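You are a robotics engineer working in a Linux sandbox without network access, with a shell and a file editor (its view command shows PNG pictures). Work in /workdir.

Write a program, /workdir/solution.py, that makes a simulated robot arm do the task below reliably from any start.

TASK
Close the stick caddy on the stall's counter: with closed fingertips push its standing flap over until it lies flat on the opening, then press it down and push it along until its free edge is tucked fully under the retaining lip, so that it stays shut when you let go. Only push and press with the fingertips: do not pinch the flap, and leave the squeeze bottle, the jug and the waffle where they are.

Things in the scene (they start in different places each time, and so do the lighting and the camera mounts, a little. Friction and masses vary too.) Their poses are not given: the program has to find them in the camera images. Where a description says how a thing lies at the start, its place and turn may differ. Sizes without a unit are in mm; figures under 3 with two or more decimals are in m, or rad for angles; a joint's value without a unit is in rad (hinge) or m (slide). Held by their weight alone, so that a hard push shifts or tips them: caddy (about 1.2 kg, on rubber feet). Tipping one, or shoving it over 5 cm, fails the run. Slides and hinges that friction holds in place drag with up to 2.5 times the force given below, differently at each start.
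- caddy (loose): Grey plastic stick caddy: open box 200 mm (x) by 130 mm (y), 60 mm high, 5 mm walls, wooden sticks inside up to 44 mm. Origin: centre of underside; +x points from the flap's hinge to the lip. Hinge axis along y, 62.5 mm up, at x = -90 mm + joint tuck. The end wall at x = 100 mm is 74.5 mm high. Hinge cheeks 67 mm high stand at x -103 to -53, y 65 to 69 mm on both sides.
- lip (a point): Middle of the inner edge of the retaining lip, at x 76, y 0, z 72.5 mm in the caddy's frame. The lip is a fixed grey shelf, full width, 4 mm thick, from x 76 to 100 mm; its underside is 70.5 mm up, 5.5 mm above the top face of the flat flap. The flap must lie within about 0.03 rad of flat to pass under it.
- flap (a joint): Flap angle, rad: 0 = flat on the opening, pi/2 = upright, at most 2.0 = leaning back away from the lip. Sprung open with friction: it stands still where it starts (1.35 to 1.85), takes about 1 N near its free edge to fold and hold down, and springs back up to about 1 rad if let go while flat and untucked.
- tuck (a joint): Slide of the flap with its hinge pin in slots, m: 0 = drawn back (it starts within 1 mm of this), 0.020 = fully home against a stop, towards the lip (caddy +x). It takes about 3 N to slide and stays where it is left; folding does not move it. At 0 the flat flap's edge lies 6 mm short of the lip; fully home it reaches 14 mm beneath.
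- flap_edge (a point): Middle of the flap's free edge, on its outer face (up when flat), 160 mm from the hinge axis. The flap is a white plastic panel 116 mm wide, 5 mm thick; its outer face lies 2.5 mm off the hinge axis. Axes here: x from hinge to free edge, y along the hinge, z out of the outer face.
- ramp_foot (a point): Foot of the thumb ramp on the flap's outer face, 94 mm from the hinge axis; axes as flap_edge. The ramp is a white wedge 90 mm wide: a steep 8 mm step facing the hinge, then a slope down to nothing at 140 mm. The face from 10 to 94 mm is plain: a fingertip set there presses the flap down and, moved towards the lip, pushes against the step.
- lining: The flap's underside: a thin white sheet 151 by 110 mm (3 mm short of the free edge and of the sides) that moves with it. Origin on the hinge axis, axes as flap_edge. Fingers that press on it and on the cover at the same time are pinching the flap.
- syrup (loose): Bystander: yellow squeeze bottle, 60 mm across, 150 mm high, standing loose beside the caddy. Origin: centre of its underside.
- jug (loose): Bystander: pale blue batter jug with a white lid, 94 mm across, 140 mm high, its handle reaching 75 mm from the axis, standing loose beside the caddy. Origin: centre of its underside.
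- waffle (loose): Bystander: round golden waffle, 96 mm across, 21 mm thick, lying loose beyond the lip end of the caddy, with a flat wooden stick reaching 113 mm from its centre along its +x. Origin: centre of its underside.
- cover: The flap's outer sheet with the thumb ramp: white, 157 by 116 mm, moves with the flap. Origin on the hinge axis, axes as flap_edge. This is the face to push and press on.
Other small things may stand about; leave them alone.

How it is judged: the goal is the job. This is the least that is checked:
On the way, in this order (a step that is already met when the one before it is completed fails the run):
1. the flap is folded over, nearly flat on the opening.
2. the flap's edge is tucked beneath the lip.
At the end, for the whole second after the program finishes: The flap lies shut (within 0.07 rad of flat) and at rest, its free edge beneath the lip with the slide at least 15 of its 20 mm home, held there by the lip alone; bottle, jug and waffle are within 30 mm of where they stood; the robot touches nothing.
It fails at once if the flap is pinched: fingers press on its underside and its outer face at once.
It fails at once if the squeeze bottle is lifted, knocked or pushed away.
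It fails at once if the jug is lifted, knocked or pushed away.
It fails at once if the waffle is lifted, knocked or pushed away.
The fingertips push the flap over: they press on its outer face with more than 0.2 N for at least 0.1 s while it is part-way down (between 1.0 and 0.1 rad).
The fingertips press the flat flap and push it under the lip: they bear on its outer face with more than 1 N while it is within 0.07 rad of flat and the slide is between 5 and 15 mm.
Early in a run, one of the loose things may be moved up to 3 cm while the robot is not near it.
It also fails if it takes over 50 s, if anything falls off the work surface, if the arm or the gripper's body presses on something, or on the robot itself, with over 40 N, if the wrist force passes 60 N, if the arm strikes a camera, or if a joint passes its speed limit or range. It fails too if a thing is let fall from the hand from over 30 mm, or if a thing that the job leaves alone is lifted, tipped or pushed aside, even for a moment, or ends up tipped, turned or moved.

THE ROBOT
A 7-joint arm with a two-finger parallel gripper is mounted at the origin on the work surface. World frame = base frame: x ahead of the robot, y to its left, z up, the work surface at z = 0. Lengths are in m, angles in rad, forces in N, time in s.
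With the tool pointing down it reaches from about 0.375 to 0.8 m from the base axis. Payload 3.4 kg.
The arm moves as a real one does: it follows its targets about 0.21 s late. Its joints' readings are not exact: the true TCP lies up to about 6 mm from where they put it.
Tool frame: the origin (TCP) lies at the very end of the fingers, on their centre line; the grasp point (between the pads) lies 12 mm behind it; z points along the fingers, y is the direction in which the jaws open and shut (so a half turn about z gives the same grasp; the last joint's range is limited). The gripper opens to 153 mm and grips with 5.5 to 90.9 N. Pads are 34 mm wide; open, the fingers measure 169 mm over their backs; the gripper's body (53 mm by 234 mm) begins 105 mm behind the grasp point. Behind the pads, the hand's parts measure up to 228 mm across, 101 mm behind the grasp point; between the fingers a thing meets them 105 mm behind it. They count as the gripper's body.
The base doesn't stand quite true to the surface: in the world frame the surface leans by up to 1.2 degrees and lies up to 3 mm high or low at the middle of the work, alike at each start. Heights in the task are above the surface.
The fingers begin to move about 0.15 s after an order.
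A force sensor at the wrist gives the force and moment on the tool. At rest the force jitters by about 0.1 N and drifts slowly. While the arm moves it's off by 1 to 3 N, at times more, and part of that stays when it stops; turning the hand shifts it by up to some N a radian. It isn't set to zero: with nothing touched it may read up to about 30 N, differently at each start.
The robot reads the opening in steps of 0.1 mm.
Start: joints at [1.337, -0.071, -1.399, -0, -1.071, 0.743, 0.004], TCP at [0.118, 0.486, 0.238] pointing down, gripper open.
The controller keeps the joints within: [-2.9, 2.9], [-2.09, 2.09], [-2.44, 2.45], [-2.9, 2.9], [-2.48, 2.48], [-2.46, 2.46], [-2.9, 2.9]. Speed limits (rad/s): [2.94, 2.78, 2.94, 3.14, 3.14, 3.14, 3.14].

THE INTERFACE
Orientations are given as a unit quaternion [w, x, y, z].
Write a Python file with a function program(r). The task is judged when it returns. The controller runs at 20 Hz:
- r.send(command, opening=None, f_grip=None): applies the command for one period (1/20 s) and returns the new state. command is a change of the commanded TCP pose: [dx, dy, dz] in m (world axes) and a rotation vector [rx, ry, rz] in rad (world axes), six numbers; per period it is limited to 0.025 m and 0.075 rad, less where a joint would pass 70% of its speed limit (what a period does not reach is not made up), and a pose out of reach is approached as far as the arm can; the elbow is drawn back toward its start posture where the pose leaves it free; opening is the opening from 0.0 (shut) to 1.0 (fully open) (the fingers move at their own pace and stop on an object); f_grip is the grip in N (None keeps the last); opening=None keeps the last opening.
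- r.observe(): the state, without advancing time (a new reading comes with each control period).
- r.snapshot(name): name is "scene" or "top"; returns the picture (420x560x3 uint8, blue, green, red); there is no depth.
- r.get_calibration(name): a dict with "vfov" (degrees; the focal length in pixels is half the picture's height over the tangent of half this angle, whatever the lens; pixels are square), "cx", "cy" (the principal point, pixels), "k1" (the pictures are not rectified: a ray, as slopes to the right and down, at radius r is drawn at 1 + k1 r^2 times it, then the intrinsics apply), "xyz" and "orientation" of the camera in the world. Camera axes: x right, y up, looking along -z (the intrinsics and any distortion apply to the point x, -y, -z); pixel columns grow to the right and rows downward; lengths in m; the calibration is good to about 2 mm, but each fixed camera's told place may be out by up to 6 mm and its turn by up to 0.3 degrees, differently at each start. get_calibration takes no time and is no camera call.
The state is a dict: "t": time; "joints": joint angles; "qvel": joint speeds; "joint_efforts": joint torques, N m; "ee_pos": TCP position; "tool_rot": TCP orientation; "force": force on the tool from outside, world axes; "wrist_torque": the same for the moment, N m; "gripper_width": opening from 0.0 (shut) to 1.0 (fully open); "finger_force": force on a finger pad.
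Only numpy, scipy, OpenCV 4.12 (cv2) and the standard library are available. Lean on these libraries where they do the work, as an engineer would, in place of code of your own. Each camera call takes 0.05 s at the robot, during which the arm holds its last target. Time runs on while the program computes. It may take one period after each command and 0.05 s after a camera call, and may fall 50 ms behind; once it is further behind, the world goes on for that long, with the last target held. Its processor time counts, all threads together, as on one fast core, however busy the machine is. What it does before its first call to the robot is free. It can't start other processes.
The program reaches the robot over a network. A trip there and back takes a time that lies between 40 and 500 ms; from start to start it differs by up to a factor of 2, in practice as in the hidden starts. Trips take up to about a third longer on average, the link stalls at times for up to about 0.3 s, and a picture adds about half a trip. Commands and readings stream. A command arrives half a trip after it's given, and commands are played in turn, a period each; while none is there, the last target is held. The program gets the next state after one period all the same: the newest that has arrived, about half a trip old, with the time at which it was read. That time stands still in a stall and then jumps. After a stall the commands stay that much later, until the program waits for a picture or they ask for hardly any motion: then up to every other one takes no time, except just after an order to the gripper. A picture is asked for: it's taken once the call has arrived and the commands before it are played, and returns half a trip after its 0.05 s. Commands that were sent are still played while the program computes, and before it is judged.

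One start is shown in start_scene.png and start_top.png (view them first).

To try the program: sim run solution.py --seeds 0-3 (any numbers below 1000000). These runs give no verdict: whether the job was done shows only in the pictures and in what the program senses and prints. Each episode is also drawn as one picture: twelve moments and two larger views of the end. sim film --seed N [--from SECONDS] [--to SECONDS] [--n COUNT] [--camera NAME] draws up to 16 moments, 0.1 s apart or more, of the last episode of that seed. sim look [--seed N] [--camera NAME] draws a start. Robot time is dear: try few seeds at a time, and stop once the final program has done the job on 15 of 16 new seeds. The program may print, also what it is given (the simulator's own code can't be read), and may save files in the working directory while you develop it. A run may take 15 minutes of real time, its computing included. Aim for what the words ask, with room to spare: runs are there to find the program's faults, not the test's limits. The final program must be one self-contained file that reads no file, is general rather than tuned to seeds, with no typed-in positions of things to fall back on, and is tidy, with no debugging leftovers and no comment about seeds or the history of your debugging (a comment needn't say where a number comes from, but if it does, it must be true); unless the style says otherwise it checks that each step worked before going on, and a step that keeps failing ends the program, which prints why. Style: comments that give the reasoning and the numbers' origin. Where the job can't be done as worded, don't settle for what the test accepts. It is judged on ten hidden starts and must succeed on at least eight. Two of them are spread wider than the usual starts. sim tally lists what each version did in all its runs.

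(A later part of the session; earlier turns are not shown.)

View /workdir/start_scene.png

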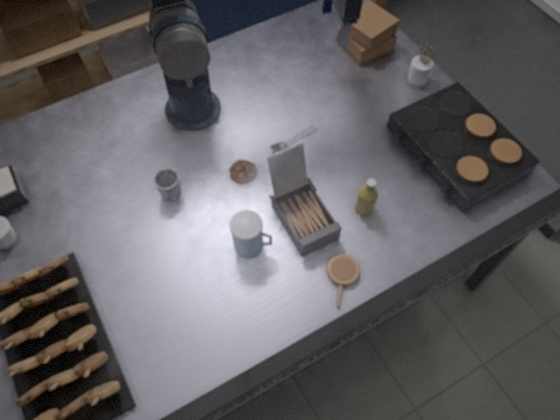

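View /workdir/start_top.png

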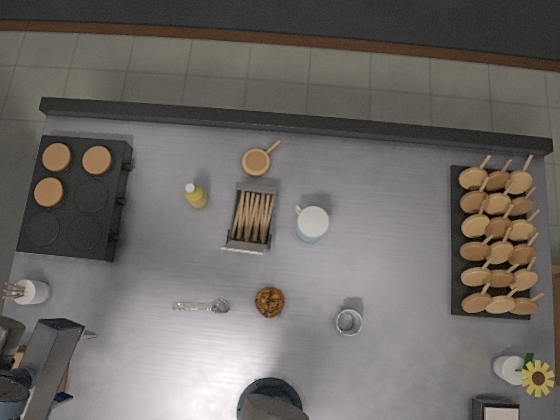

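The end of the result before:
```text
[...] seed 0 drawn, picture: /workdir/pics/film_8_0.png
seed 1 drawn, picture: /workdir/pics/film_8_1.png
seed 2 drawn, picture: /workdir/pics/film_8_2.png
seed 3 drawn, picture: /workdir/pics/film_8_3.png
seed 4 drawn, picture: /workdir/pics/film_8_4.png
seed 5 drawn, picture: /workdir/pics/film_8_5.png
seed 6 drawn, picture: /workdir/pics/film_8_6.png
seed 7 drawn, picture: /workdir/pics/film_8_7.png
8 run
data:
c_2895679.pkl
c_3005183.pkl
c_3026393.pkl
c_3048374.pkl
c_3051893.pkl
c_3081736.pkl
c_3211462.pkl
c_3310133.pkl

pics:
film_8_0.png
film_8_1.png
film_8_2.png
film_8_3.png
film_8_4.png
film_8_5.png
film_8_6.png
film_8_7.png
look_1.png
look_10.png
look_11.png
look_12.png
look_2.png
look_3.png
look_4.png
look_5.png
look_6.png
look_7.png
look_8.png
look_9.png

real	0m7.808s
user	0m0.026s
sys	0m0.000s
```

```bash
cd /workdir; i=0; for f in 3051893 3048374 3026393 3310133 3211462 3081736 3005183 2895679; do mv data/c_$f.pkl data/s$i.pkl; i=$((i+1)); done
cat > crops.py <<'E'
import cv2,numpy as np,pickle
from scipy.spatial.transform import Rotation as R
def proj(c,P):
    q=c['orientation'];Rm=R.from_quat([*q[1:],q[0]]).as_matrix()
    p=(np.asarray(P)-c['xyz'])@Rm
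    u=np.stack([p[...,0]/-p[...,2],p[...,1]/p[...,2]],-1)
    u=u*(1+c['k1']*(u**2).sum(-1,keepdims=True))
    return u*210/np.tan(np.radians(c['vfov']/2))+[c['cx'],c['cy']]
if __name__=='__main__':
  for h in range(2):
    rows=[]
    for n in ('top','scene'):
        row=[]
        for s in range(4*h,4*h+4):
            d=pickle.load(open(f'data/s{s}.pkl','rb'))
            u=proj(d[n+'_cal'],[.55,0,.08]).astype(int)
            row.append(cv2.resize(d[n][u[1]-70:u[1]+70,u[0]-70:u[0]+70],None,fx=3.5,fy=3.5,interpolation=cv2.INTER_CUBIC))
        rows.append(np.hstack(row))
    cv2.imwrite(f'm{h+1}.png',np.vstack(rows))
E
python3 crops.py
```

View /workdir/m1.png

View /workdir/m2.png

View /workdir/pics/film_8_0.png

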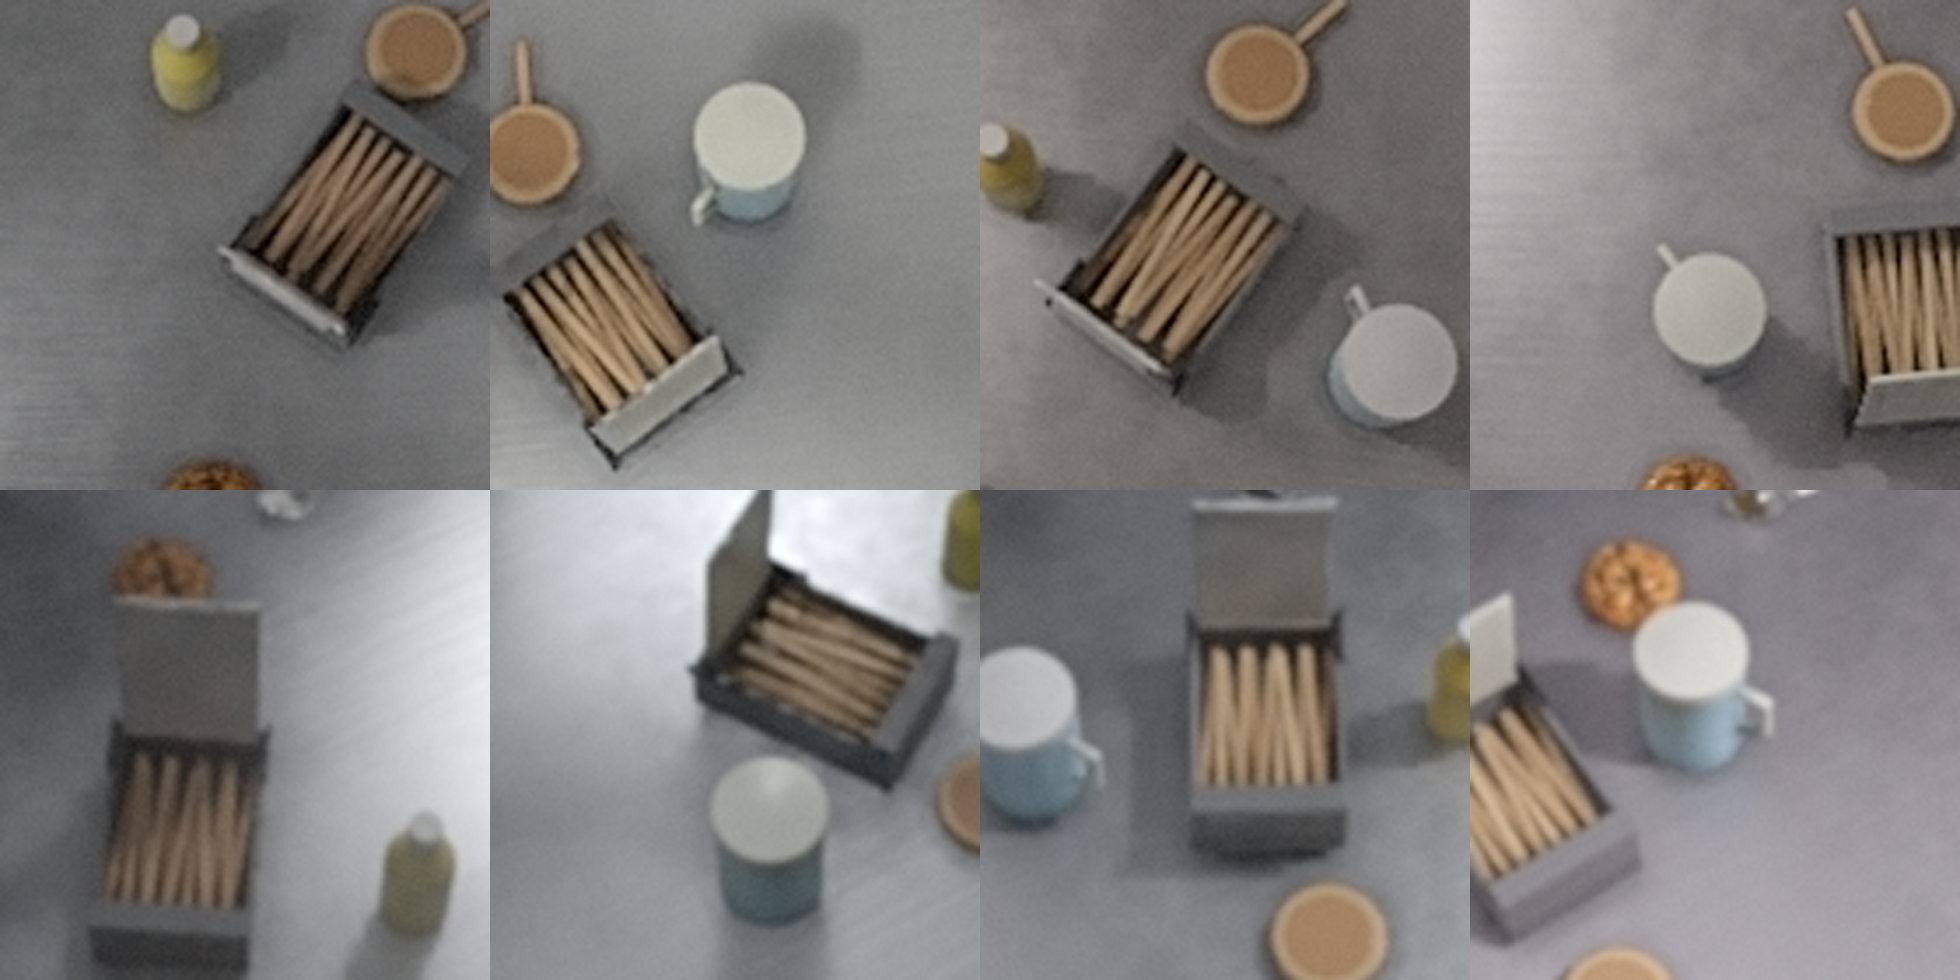

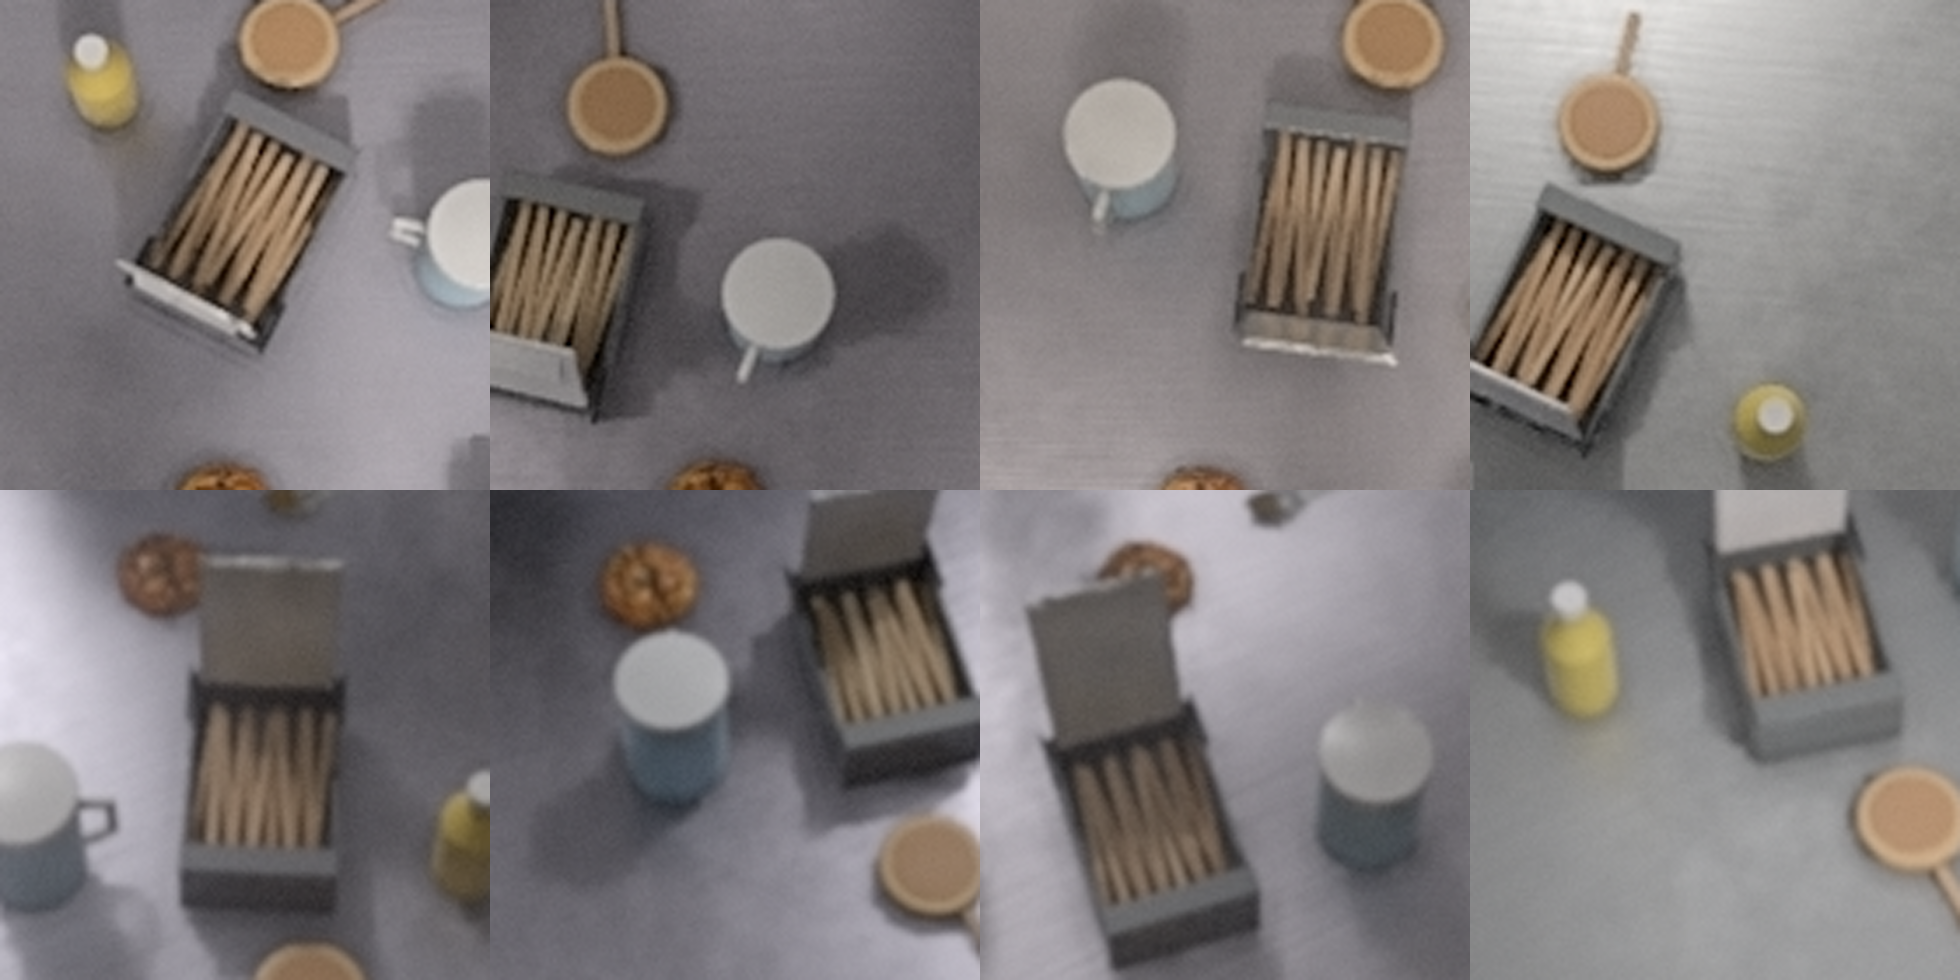

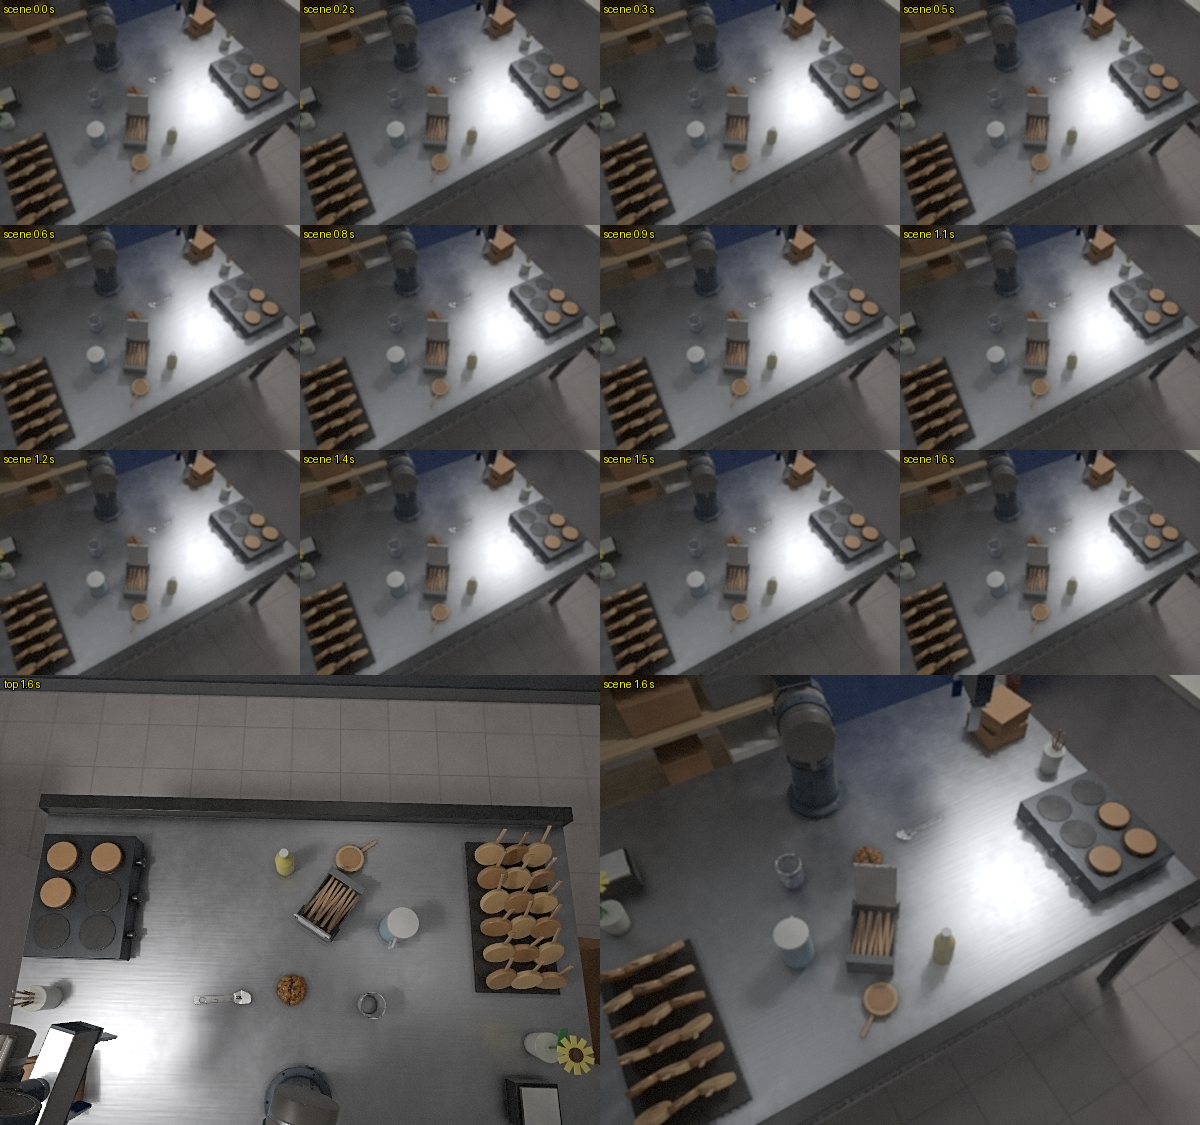

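```bash
cd /workdir; cat > vis.py <<'E'
import cv2
import numpy as np
from scipy.spatial.transform import Rotation

cv2.setNumThreads(1)

# ---- The caddy, from the task description (m, in the caddy's frame) ----
HINGE_X, HINGE_Z = -0.090, 0.0625
FLAP_LEN, FLAP_HALF_W, FLAP_HALF_T = 0.160, 0.058, 0.0025
STEP_R = 0.094
STICKS_Z = 0.042
TUCK_HOME = 0.020


def rotation_of(quat):
    return Rotation.from_quat(np.roll(quat, -1))


def to_world(pose, points):
    """Caddy-frame points in the world; pose starts with x, y, yaw."""
    c, s = np.cos(pose[2]), np.sin(pose[2])
    return np.asarray(points) @ np.array([[c, s, 0], [-s, c, 0], [0, 0, 1]]) + [pose[0], pose[1], 0]


class View:
    """One picture with its camera model."""

    def __init__(self, image, cal):
        self.image = image.astype(np.float32)
        self.centre = np.array([cal["cx"], cal["cy"]])
        self.focal = image.shape[0] / 2 / np.tan(np.radians(cal["vfov"]) / 2)
        self.k1 = cal["k1"]
        self.xyz = np.asarray(cal["xyz"])
        self.axes = rotation_of(cal["orientation"]).as_matrix()

    def project(self, points):
        p = (points - self.xyz) @ self.axes
        slope = p[..., :2] / p[..., 2:] * [-1, 1]
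        return slope * (1 + self.k1 * (slope ** 2).sum(-1, keepdims=True)) * self.focal + self.centre

    def sample(self, points):
        """Colours seen at a 2-D grid of world points."""
        uv = self.project(points).astype(np.float32)
        return cv2.remap(self.image, uv, None, cv2.INTER_LINEAR, borderMode=cv2.BORDER_REPLICATE)


def grid(xs, ys, z):
    x, y = np.meshgrid(xs, ys, indexing="ij")
    return np.dstack([x, y, np.full_like(x, z)])


def woodness(image):
    """0 for the grey counter (the median colour), 1 for wood, whatever the light's tint."""
    warmth = np.log((image[..., 2] + 10) / (image[..., 0] + 10))
    return np.clip((warmth - np.median(warmth) - 0.08) / 0.15, 0, 1)


def find_sticks(views):
    """Rough x, y, yaw of the caddy: a wooden oblong, striped lengthwise, in a non-wooden rim."""
    cell = 0.004
    xs, ys = np.arange(0.22, 0.92, cell), np.arange(-0.48, 0.48, cell)
    maps = [v.sample(grid(xs, ys, STICKS_Z)) for v in views]
    wood = np.mean([woodness(m) for m in maps], axis=0)
    shade = np.log(maps[0][..., 2] + 10)
    gx, gy = np.gradient(shade)
    norm = wood / (gx ** 2 + gy ** 2 + 0.05 ** 2)
    stripe_cos, stripe_sin = (gy ** 2 - gx ** 2) * norm, -2 * gx * gy * norm
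    kx, ky = np.meshgrid(*[np.arange(-28, 29) * cell] * 2, indexing="ij")
    best = (-np.inf, None)
    for yaw in np.radians(np.arange(-88, 90, 4)):
        c, s = np.cos(yaw), np.sin(yaw)
        along, across = abs(c * kx + s * ky), abs(c * ky - s * kx)
        inner = (along < 0.075) & (across < 0.054)
        rim = (along < 0.097) & (across < 0.076) & ~inner
        inner, rim = inner / inner.sum(), rim / rim.sum()
        stripes = np.cos(2 * yaw) * stripe_cos + np.sin(2 * yaw) * stripe_sin
        score = cv2.filter2D(wood, -1, inner - rim) + cv2.filter2D(stripes.astype(np.float32), -1, inner)
        i, j = np.unravel_index(score.argmax(), score.shape)
        if score[i, j] > best[0]:
            best = (score[i, j], np.array([xs[i], ys[j], yaw]))
    return best
E
cat > t1.py <<'E'
from vis import *
import pickle,time
rows=[[],[]]
for s in range(8):
    d=pickle.load(open(f'data/s{s}.pkl','rb'))
    V=[View(d[n],d[n+'_cal']) for n in('top','scene')]
    t=time.process_time();sc,p=find_sticks(V);print(s,sc,p.round(3),time.process_time()-t)
    for k in range(2):
        g=to_world(p,grid(np.arange(.12,-.14,-.001),np.arange(.11,-.11,-.001),STICKS_Z))
        rows[k].append(V[k].sample(g))
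cv2.imwrite('m1.png',np.vstack([np.hstack(r) for r in rows])*1.3)
E
python3 t1.py
```

View /workdir/m1.png

```text
0 1.3878918 [ 0.588 -0.088 -0.628] 0.24163897699999992
1 1.2648807 [0.504 0.12  0.559] 0.16168850700000004
2 1.229423 [ 0.54   0.044 -0.489] 0.16497719599999994
3 1.1477481 [ 0.496 -0.168  0.07 ] 0.15950925900000001
4 1.305564 [ 0.58   0.004 -0.559] 0.1647656660000001
5 1.023097 [ 0.524  0.168 -0.279] 0.15732589899999994
6 1.2910649 [ 0.576 -0.084 -0.209] 0.16695637600000013
7 1.1951549 [ 0.484  0.128 -0.419] 0.16250531699999993
[ WARN:0@1.610] global loadsave.cpp:1063 imwrite_ Unsupported depth image for selected encoder is fallbacked to CV_8U.
```

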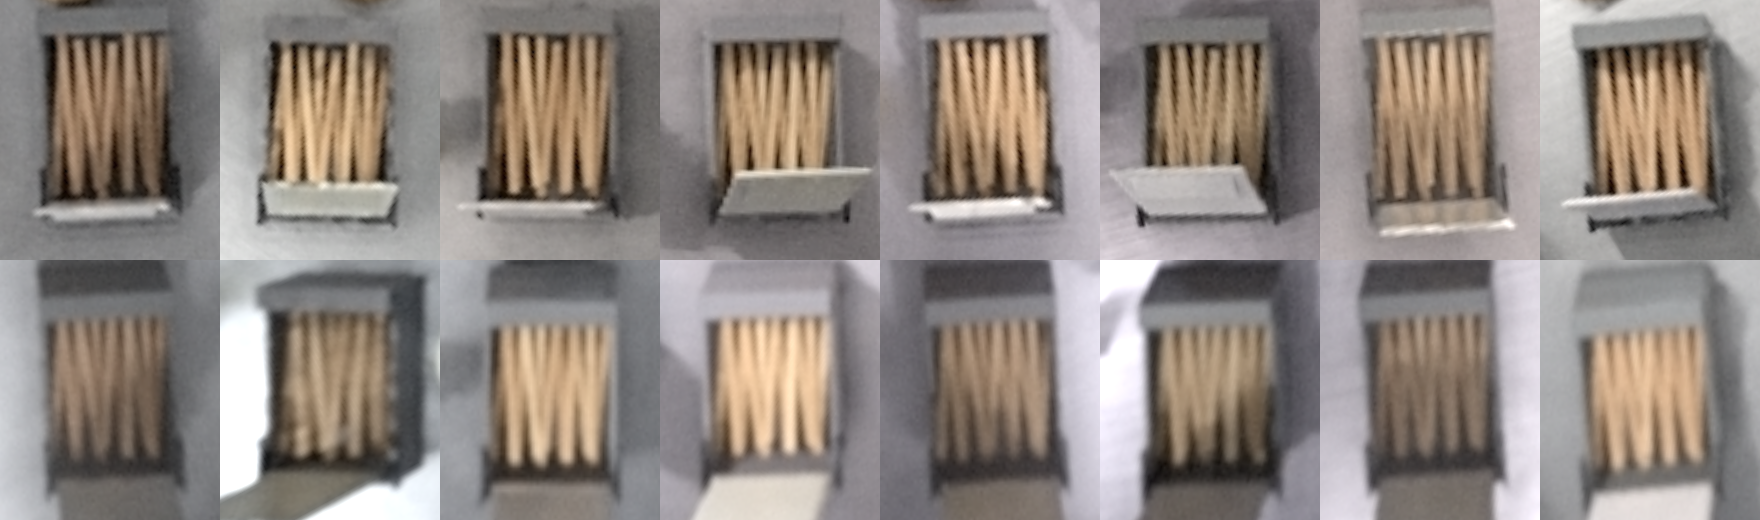

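```bash
cd /workdir; cat >> vis.py <<'E'


def box_faces(x0, x1, y0, y1, z0, z1):
    """Corners of a box's faces -x, +x, -y, +y, -z, +z, anticlockwise seen from outside."""
    corners = np.array([[x, y, z] for x in (x0, x1) for y in (y0, y1) for z in (z0, z1)])
    return corners[[[0, 1, 3, 2], [4, 6, 7, 5], [0, 4, 5, 1], [2, 3, 7, 6], [0, 2, 6, 4], [1, 5, 7, 3]]]


def flap_point(angle, along, out):
    """(x, z) in the caddy's frame of a point given in the untucked flap's frame."""
    c, s = np.cos(angle), np.sin(angle)
    return HINGE_X + along * c + out * -s, HINGE_Z + along * s + out * c


def caddy_faces(angle, tuck):
    """The caddy's faces in an order in which, seen from above, later ones cover earlier ones."""
    shell = box_faces(-0.100, 0.100, -0.065, 0.065, 0, 0.060)
    hollow = box_faces(-0.095, 0.095, -0.060, 0.060, 0.005, 0.060)[:, ::-1]
    sticks = box_faces(-0.076, 0.090, -0.055, 0.055, 0, STICKS_Z)[5:]
    rims = [box_faces(-0.100, 0.100, y, y + 0.005, 0, 0.060)[5:] for y in (-0.065, 0.060)]
    rims.append(box_faces(-0.100, -0.095, -0.065, 0.065, 0, 0.060)[5:])
    cheeks = [box_faces(-0.103, -0.053, y, y + 0.004, 0.050, 0.067) for y in (-0.069, 0.065)]
    end_wall = box_faces(0.095, 0.100, -0.065, 0.065, 0, 0.0745)[1:2]
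    lip = box_faces(0.076, 0.100, -0.065, 0.065, 0.0705, 0.0745)
    flap = box_faces(0, FLAP_LEN, -FLAP_HALF_W, FLAP_HALF_W, -FLAP_HALF_T, FLAP_HALF_T)
    flap[..., 0], flap[..., 2] = flap_point(angle, flap[..., 0], flap[..., 2])
    flap[..., 0] += tuck
    return np.concatenate([hollow[:5], sticks, shell[:4], *rims, *cheeks, flap, lip, end_wall])


class CaddyFit:
    """Compares a picture with a drawing of the caddy; state = x, y, yaw, flap angle, tuck.

    Every face gets the flat colour that suits the picture best and the counter is continued
    in from outside the outline, so the lighting need not be known.
    """
    FINE = 3
    STEP = np.array([0.001, 0.001, 0.012, 0.015, 0.001])

    def __init__(self, view, state, angles):
        self.view = view
        uv = np.concatenate([view.project(to_world(state, caddy_faces(a, 0))) for a in angles]).reshape(-1, 2)
        self.low = np.maximum(uv.min(0).astype(int) - 8, 0)
        high = uv.max(0).astype(int) + 9
        patch = view.image[self.low[1]:high[1], self.low[0]:high[0]]
        self.patch = cv2.GaussianBlur(np.log(patch + 20), None, 0.6)
        h, w = patch.shape[:2]
        self.pixel = np.arange(h * w).reshape(h, w).repeat(self.FINE, 0).repeat(self.FINE, 1)

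    def residual(self, state):
        faces = to_world(state, caddy_faces(*state[3:]))
        normals = np.cross(faces[:, 1] - faces[:, 0], faces[:, 2] - faces[:, 1])
        faces = faces[((self.view.xyz - faces[:, 0]) * normals).sum(1) > 0]
        quads = ((self.view.project(faces) - self.low + 0.5) * self.FINE - 0.5) * 16
        labels = np.zeros(self.pixel.shape, np.uint8)
        for label, quad in enumerate(quads.round().astype(np.int32), 1):
            cv2.fillConvexPoly(labels, quad, label, shift=4)
        h, w, n = *self.patch.shape[:2], len(quads) + 1
        cover = np.bincount((self.pixel * n + labels).ravel(), minlength=h * w * n).astype(np.float32)
        cover = cv2.GaussianBlur(cover.reshape(h, w, n) / self.FINE ** 2, (5, 5), 0.9)
        outside = cover[..., :1]
        clear = outside ** 8 + 1e-4
        counter = cv2.GaussianBlur(self.patch * clear, None, 2.5) / cv2.GaussianBlur(clear, None, 2.5)[..., None]
        rest = (self.patch - outside * counter).reshape(-1, 3)
        a = cover.reshape(-1, n)[:, 1:]
        colours = np.linalg.solve(a.T @ a + 0.3 * np.eye(n - 1, dtype=np.float32), a.T @ rest + 0.3 * self.patch.mean())
        grey_error = (rest - a @ colours)
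        mean = grey_error.mean(1, keepdims=True)
        return np.hstack([mean, 1.5 * (grey_error[:, 2:] - grey_error[:, :1])]).ravel()

    def cost(self, state):
        return np.log1p((self.residual(state) / 0.1) ** 2).sum()

    def scan(self, state, index, values):
        trials = np.tile(state, (len(values), 1))
        trials[:, index] = values
        return min(trials, key=self.cost)

    def refine(self, state, free):
        basis = np.diag(self.STEP)[free]

        def fun(p):
            return self.residual(state + p @ basis)

        def jac(p):
            return np.column_stack([(fun(p + e) - fun(p - e)) / 2 for e in np.eye(len(free))])

        fit = least_squares(fun, np.zeros(len(free)), jac, loss="cauchy", f_scale=0.1, max_nfev=12, xtol=0.02, ftol=1e-4)
        return state + fit.x @ basis
E
sed -i 's/^from scipy.spatial/from scipy.optimize import least_squares\nfrom scipy.spatial/' vis.py
cat > t2.py <<'E'
from vis import *
import pickle,time,sys
def draw(v,st,sz=330):
    F=to_world(st,caddy_faces(*st[3:]));uv=v.project(F);c=(uv.reshape(-1,2).min(0)+uv.reshape(-1,2).max(0))/2
    lo=(c-55).astype(int);k=sz/110
    im=cv2.resize(np.clip(v.image[lo[1]:lo[1]+110,lo[0]:lo[0]+110]*1.3,0,255).astype(np.uint8),(sz,sz),interpolation=cv2.INTER_CUBIC)
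    for i in (-2,-8,-9,6,7,8,9):
        cv2.polylines(im,[(((uv[i]-lo+.5)*k-.5)*16).astype(np.int32)],True,(0,255,0),1,cv2.LINE_AA,4)
    return im
if __name__=='__main__':
  rows=[[],[]]
  for s in range(8):
    d=pickle.load(open(f'data/s{s}.pkl','rb'))
    V=[View(d[n],d[n+'_cal']) for n in('top','scene')]
    sc,p=find_sticks(V)
    for k in range(2):
        t=time.process_time()
        st=np.r_[p,1.6,0];f=CaddyFit(V[k],st,(1.2,2.0))
        st=f.scan(st,3,np.arange(1.2,2.01,.05))
        st=f.refine(st,[0,1,2,3]);c1=f.cost(st);s1=st
        st=f.scan(st,3,np.arange(1.2,2.01,.05))
        st=f.refine(st,[0,1,2,3])
        print(s,k,s1.round(4),st.round(4),round(c1),round(f.cost(st)),round(time.process_time()-t,2))
        rows[k].append(draw(V[k],st,440))
  cv2.imwrite('m1.png',np.vstack([np.hstack(r[4*h:4*h+4]) for h in range(2) for r in rows]))
E
OMP_NUM_THREADS=1 python3 t2.py
```

View /workdir/m1.png

```text
0 0 [ 0.5906 -0.0875 -0.5943  1.7154  0.    ] [ 0.5915 -0.0879 -0.5939  1.8239  0.    ] 6047 6027 0.21
0 1 [ 0.5911 -0.0864 -0.5964  1.1622  0.    ] [ 0.5911 -0.0864 -0.5967  1.1765  0.    ] 3376 3377 0.23
1 0 [0.4971 0.1166 0.535  1.5151 0.    ] [0.4967 0.1167 0.5369 1.5105 0.    ] 5553 5531 0.27
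1 1 [0.509  0.1125 0.5549 1.2658 0.    ] [0.509  0.1122 0.5649 1.5271 0.    ] 4739 4367 0.29
2 0 [ 0.5417  0.0418 -0.4962  1.6322  0.    ] [ 0.5435  0.0403 -0.496   1.6914  0.    ] 6783 6680 0.23
2 1 [ 0.5369  0.0441 -0.4972  1.069   0.    ] [ 0.5369  0.0441 -0.4971  1.2     0.    ] 3651 3714 0.15
3 0 [ 0.4926 -0.1704  0.0783  1.4023  0.    ] [ 0.4926 -0.1704  0.0783  1.4     0.    ] 4205 4205 0.14
3 1 [ 0.4997 -0.1706  0.093   1.4038  0.    ] [ 0.4997 -0.1706  0.093   1.4001  0.    ] 4171 4180 0.24
4 0 [ 0.5787  0.0026 -0.5354  1.6068  0.    ] [ 0.5792  0.0024 -0.5296  1.6108  0.    ] 5796 5811 0.16
4 1 [ 0.579   0.0023 -0.4987  1.1669  0.    ] [ 0.579   0.0023 -0.4987  1.2     0.    ] 3603 3611 0.15
5 0 [ 0.5198  0.1691 -0.2667  1.3812  0.    ] [ 0.5195  0.1689 -0.2649  1.3776  0.    ] 4672 4671 0.2
5 1 [ 0.52    0.1631 -0.251   1.3719  0.    ] [ 0.52    0.163  -0.25    1.3586  0.    ] 3984 3991 0.21
6 0 [ 0.5784 -0.0864 -0.1587  1.8631  0.    ] [ 0.5784 -0.0865 -0.1545  1.8635  0.    ] 3900 3895 0.18
6 1 [ 0.5789 -0.0872 -0.1423  1.0508  0.    ] [ 0.579  -0.0882 -0.1351  1.8399  0.    ] 3140 3053 0.31
7 0 [ 0.4782  0.1284 -0.3337  1.5008  0.    ] [ 0.4781  0.1283 -0.3322  1.5009  0.    ] 6320 6310 0.26
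7 1 [ 0.4789  0.1315 -0.3355  1.5498  0.    ] [ 0.4789  0.1315 -0.3355  1.55    0.    ] 2143 2143 0.17
```

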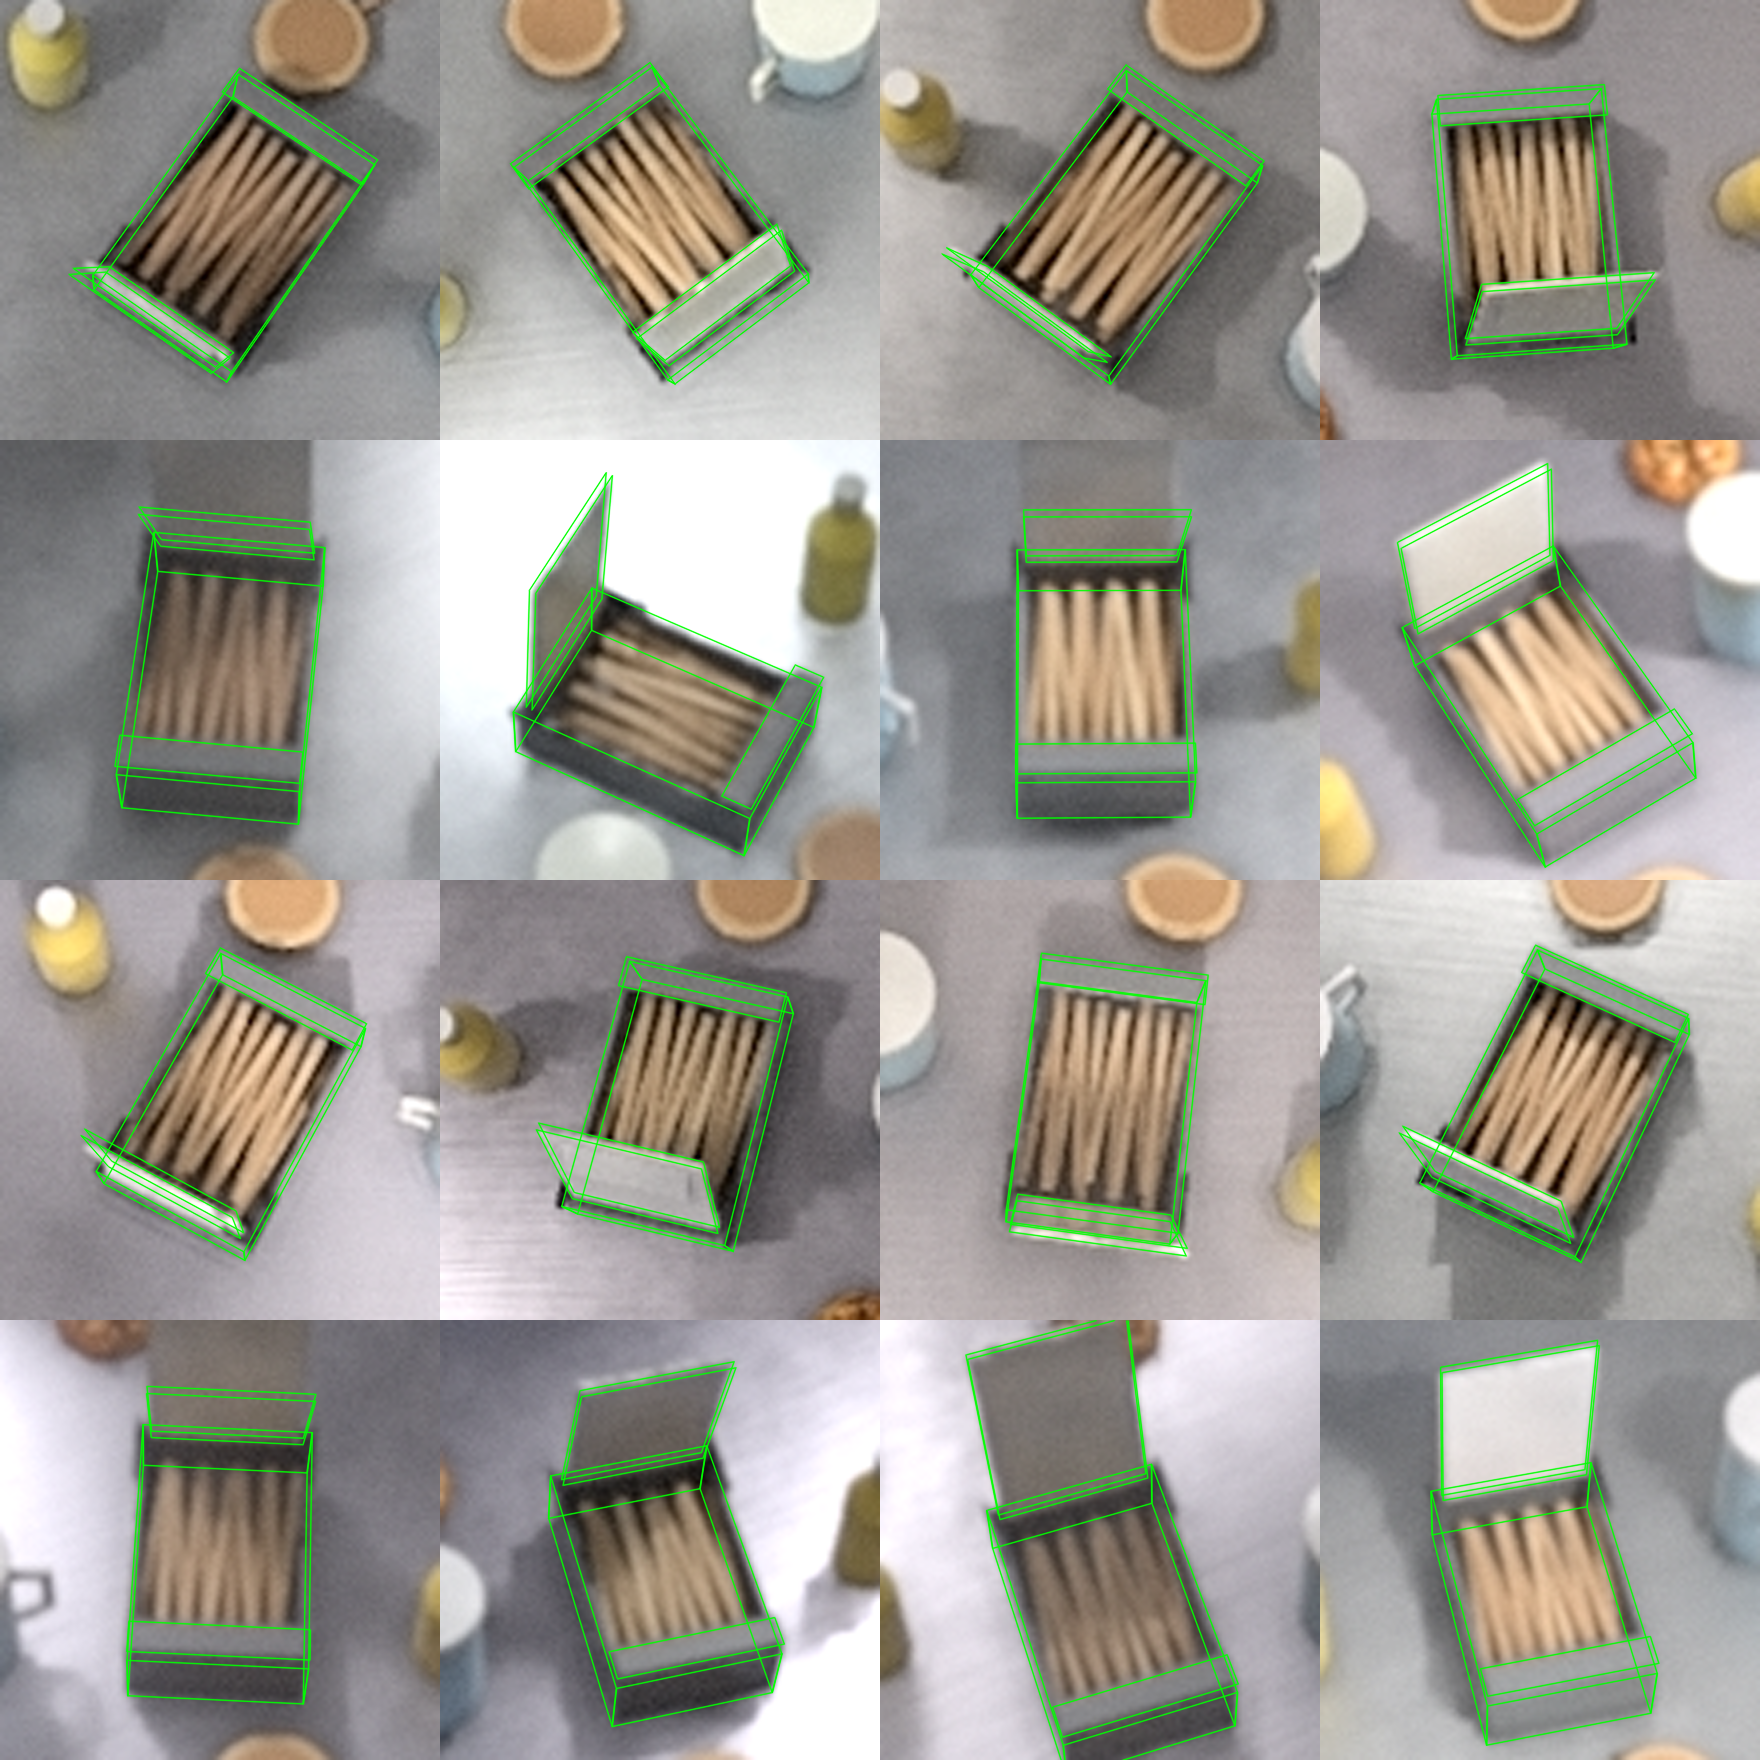

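```bash
cd /workdir; python3 - <<'E'
s=open('vis.py').read()
a=s.index("        grey_error = ");b=s.index("    def cost")
s=s[:a]+'''        error = (rest - a @ colours).reshape(h, w, 3)
        error -= cv2.GaussianBlur(error, None, 2.5)
        return np.stack([error.mean(2), 1.5 * (error[..., 2] - error[..., 0])]).ravel()

'''+s[b:]
s=s.replace("/ 0.1) ** 2","/ 0.04) ** 2").replace("f_scale=0.1","f_scale=0.04")
open('vis.py','w').write(s)
E
cat > t3.py <<'E'
from t2 import *
np.set_printoptions(linewidth=250,suppress=True)
for s in range(8):
    d=pickle.load(open(f'data/s{s}.pkl','rb'))
    V=[View(d[n],d[n+'_cal']) for n in('top','scene')]
    sc,p=find_sticks(V)
    A=np.arange(1.2,2.01,.025)
    for k in range(2):
        st=np.r_[p,1.6,0];f=CaddyFit(V[k],st,(1.2,2.0))
        st=f.refine(st,[0,1,2])
        c=np.array([f.cost(np.r_[st[:3],a,0]) for a in A]);st[3]=A[c.argmin()]
        st2=f.refine(st,[0,1,2,3])
        print(s,k,st.round(4),st2.round(4),(c-c.min()).astype(int))
E
OMP_NUM_THREADS=1 python3 t3.py
```

```text
0 0 [ 0.5897 -0.0882 -0.6141  1.8     0.    ] [ 0.5907 -0.0879 -0.609   1.8182  0.    ] [1458 1417 1377 1394 1327 1303 1275 1286 1206 1189 1197 1147 1141 1098 1124 1089 1063  992  781  349   78  100   25   26    0  141  516  582  560  522  470  447  442]
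0 1 [ 0.5902 -0.0874 -0.5758  1.75    0.    ] [ 0.5899 -0.0875 -0.5725  1.7546  0.    ] [ 142  138  134  132  127  120  109   94   87   82   75   73   72   68   67   89  138  195  187  108  171  153    0   68  256  416  555  693  820  924 1001 1060 1099]
1 0 [0.505  0.12   0.5278 1.575  0.    ] [0.505  0.12   0.5277 1.5749 0.    ] [ 989  938  867  798  727  683  636  619  564  527  508  481  341   72   41    0  526  831  780  563  550  584  422  941  928  984 1075 1080 1066 1049 1023 1001  970]
1 1 [0.5087 0.1144 0.551  1.525  0.    ] [0.5088 0.1116 0.5656 1.5262 0.    ] [1023  783  485  494  694  877 1021 1064 1058 1031  969  679  176    0  179  603  998 1331 1538 1669 1747 1774 1790 1792 1787 1780 1772 1759 1750 1746 1740 1731 1728]
2 0 [ 0.5403  0.0428 -0.4951  1.625   0.    ] [ 0.5417  0.0419 -0.5039  1.6357  0.    ] [1791 1762 1741 1712 1674 1630 1596 1554 1531 1507 1464 1431 1407 1364 1219  785  174    0  326  301  431  606  620  591  581  582  609  628  631  636  642  647  658]
2 1 [ 0.5381  0.0445 -0.4971  1.65    0.    ] [ 0.5381  0.0445 -0.4971  1.65    0.    ] [ 90 107 111 122 133 142 153 164 172 185 193 203 266 335 285 107 139 182   0 289 424 422 394 429 471 476 464 444 449 466 489 509 528]
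3 0 [ 0.4926 -0.1699  0.0962  1.4     0.    ] [ 0.4924 -0.1708  0.0979  1.401   0.    ] [1057  984  922  852  794  674  489  404    0  526  815  886  968 1023 1084 1254 1271 1225 1315 1405 1401 1481 1526 1561 1583 1594 1614 1632 1651 1676 1715 1766 1800]
3 1 [ 0.4993 -0.1702  0.0779  1.4     0.    ] [ 0.4994 -0.1708  0.0894  1.4054  0.    ] [302 308 299 301 287 278 332 257   0  50   1 225 500 667 741 760 748 728 718 721 711 707 698 709 705 726 728 733 728 726 725 729 730]
4 0 [ 0.578   0.003  -0.5304  1.6     0.    ] [ 0.578   0.003  -0.5304  1.6     0.    ] [1745 1702 1645 1614 1599 1578 1559 1534 1500 1468 1422 1389 1363 1267 1084  673    0   58  253  382  473  510  758  938  907  853  822  795  782  783  787  793  802]
4 1 [ 0.5784  0.0025 -0.5031  1.65    0.    ] [ 0.5782  0.0023 -0.5008  1.6472  0.    ] [159 162 163 170 169 172 171 170 167 164 166 179 222 276 245  85  62  80   0 216 464 525 531 545 555 564 583 593 594 584 575 568 556]
5 0 [ 0.5224  0.1697 -0.2716  1.4     0.    ] [ 0.5198  0.1693 -0.2704  1.3807  0.    ] [1136 1047  942  894  871  732  386   86    0  422  825 1129 1293 1379 1410 1408 1365 1378 1486 1763 1907 1914 2095 2186 2221 2224 2205 2172 2144 2128 2111 2067 2039]
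5 1 [ 0.5205  0.1652 -0.2723  1.375   0.    ] [ 0.5196  0.1641 -0.2517  1.3783  0.    ] [263 260 273 306 293 135  64   0 171 409 548 585 596 587 573 576 588 596 598 597 576 586 588 591 603 616 645 654 656 660 676 678 695]
6 0 [ 0.5732 -0.0846 -0.1789  1.675   0.    ] [ 0.5725 -0.0845 -0.1752  1.6716  0.    ] [1088 1075 1053 1024  991  951  908  864  818  777  744  699  640  586  551  519  469  409  245    0  108  118  115  106   17    8  297  396  449  511  500  465  441]
6 1 [ 0.5781 -0.0871 -0.1421  1.825   0.    ] [ 0.5783 -0.0871 -0.1404  1.8357  0.    ] [475 504 523 542 574 572 572 611 602 594 589 571 537 485 447 407 387 370 357 374 390 353 257 164  87   0  33 234 409 540 624 720 764]
7 0 [ 0.4798  0.1296 -0.3515  1.5     0.    ] [ 0.4786  0.1279 -0.3351  1.5038  0.    ] [1389 1310 1245 1197 1129 1052  972  910  848  755  535  334    0  429  778  856  765  863 1058 1097 1201 1329 1357 1342 1341 1336 1325 1307 1288 1262 1275 1283 1302]
7 1 [ 0.4795  0.1319 -0.3363  1.55    0.    ] [ 0.479   0.1321 -0.3313  1.55    0.    ] [ 694  698  686  677  666  643  615  590  574  583  595  469  169   44    0  157  430  634  765  850  915  947  964  992 1006 1020 1033 1071 1082 1095 1111 1140 1159]
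```

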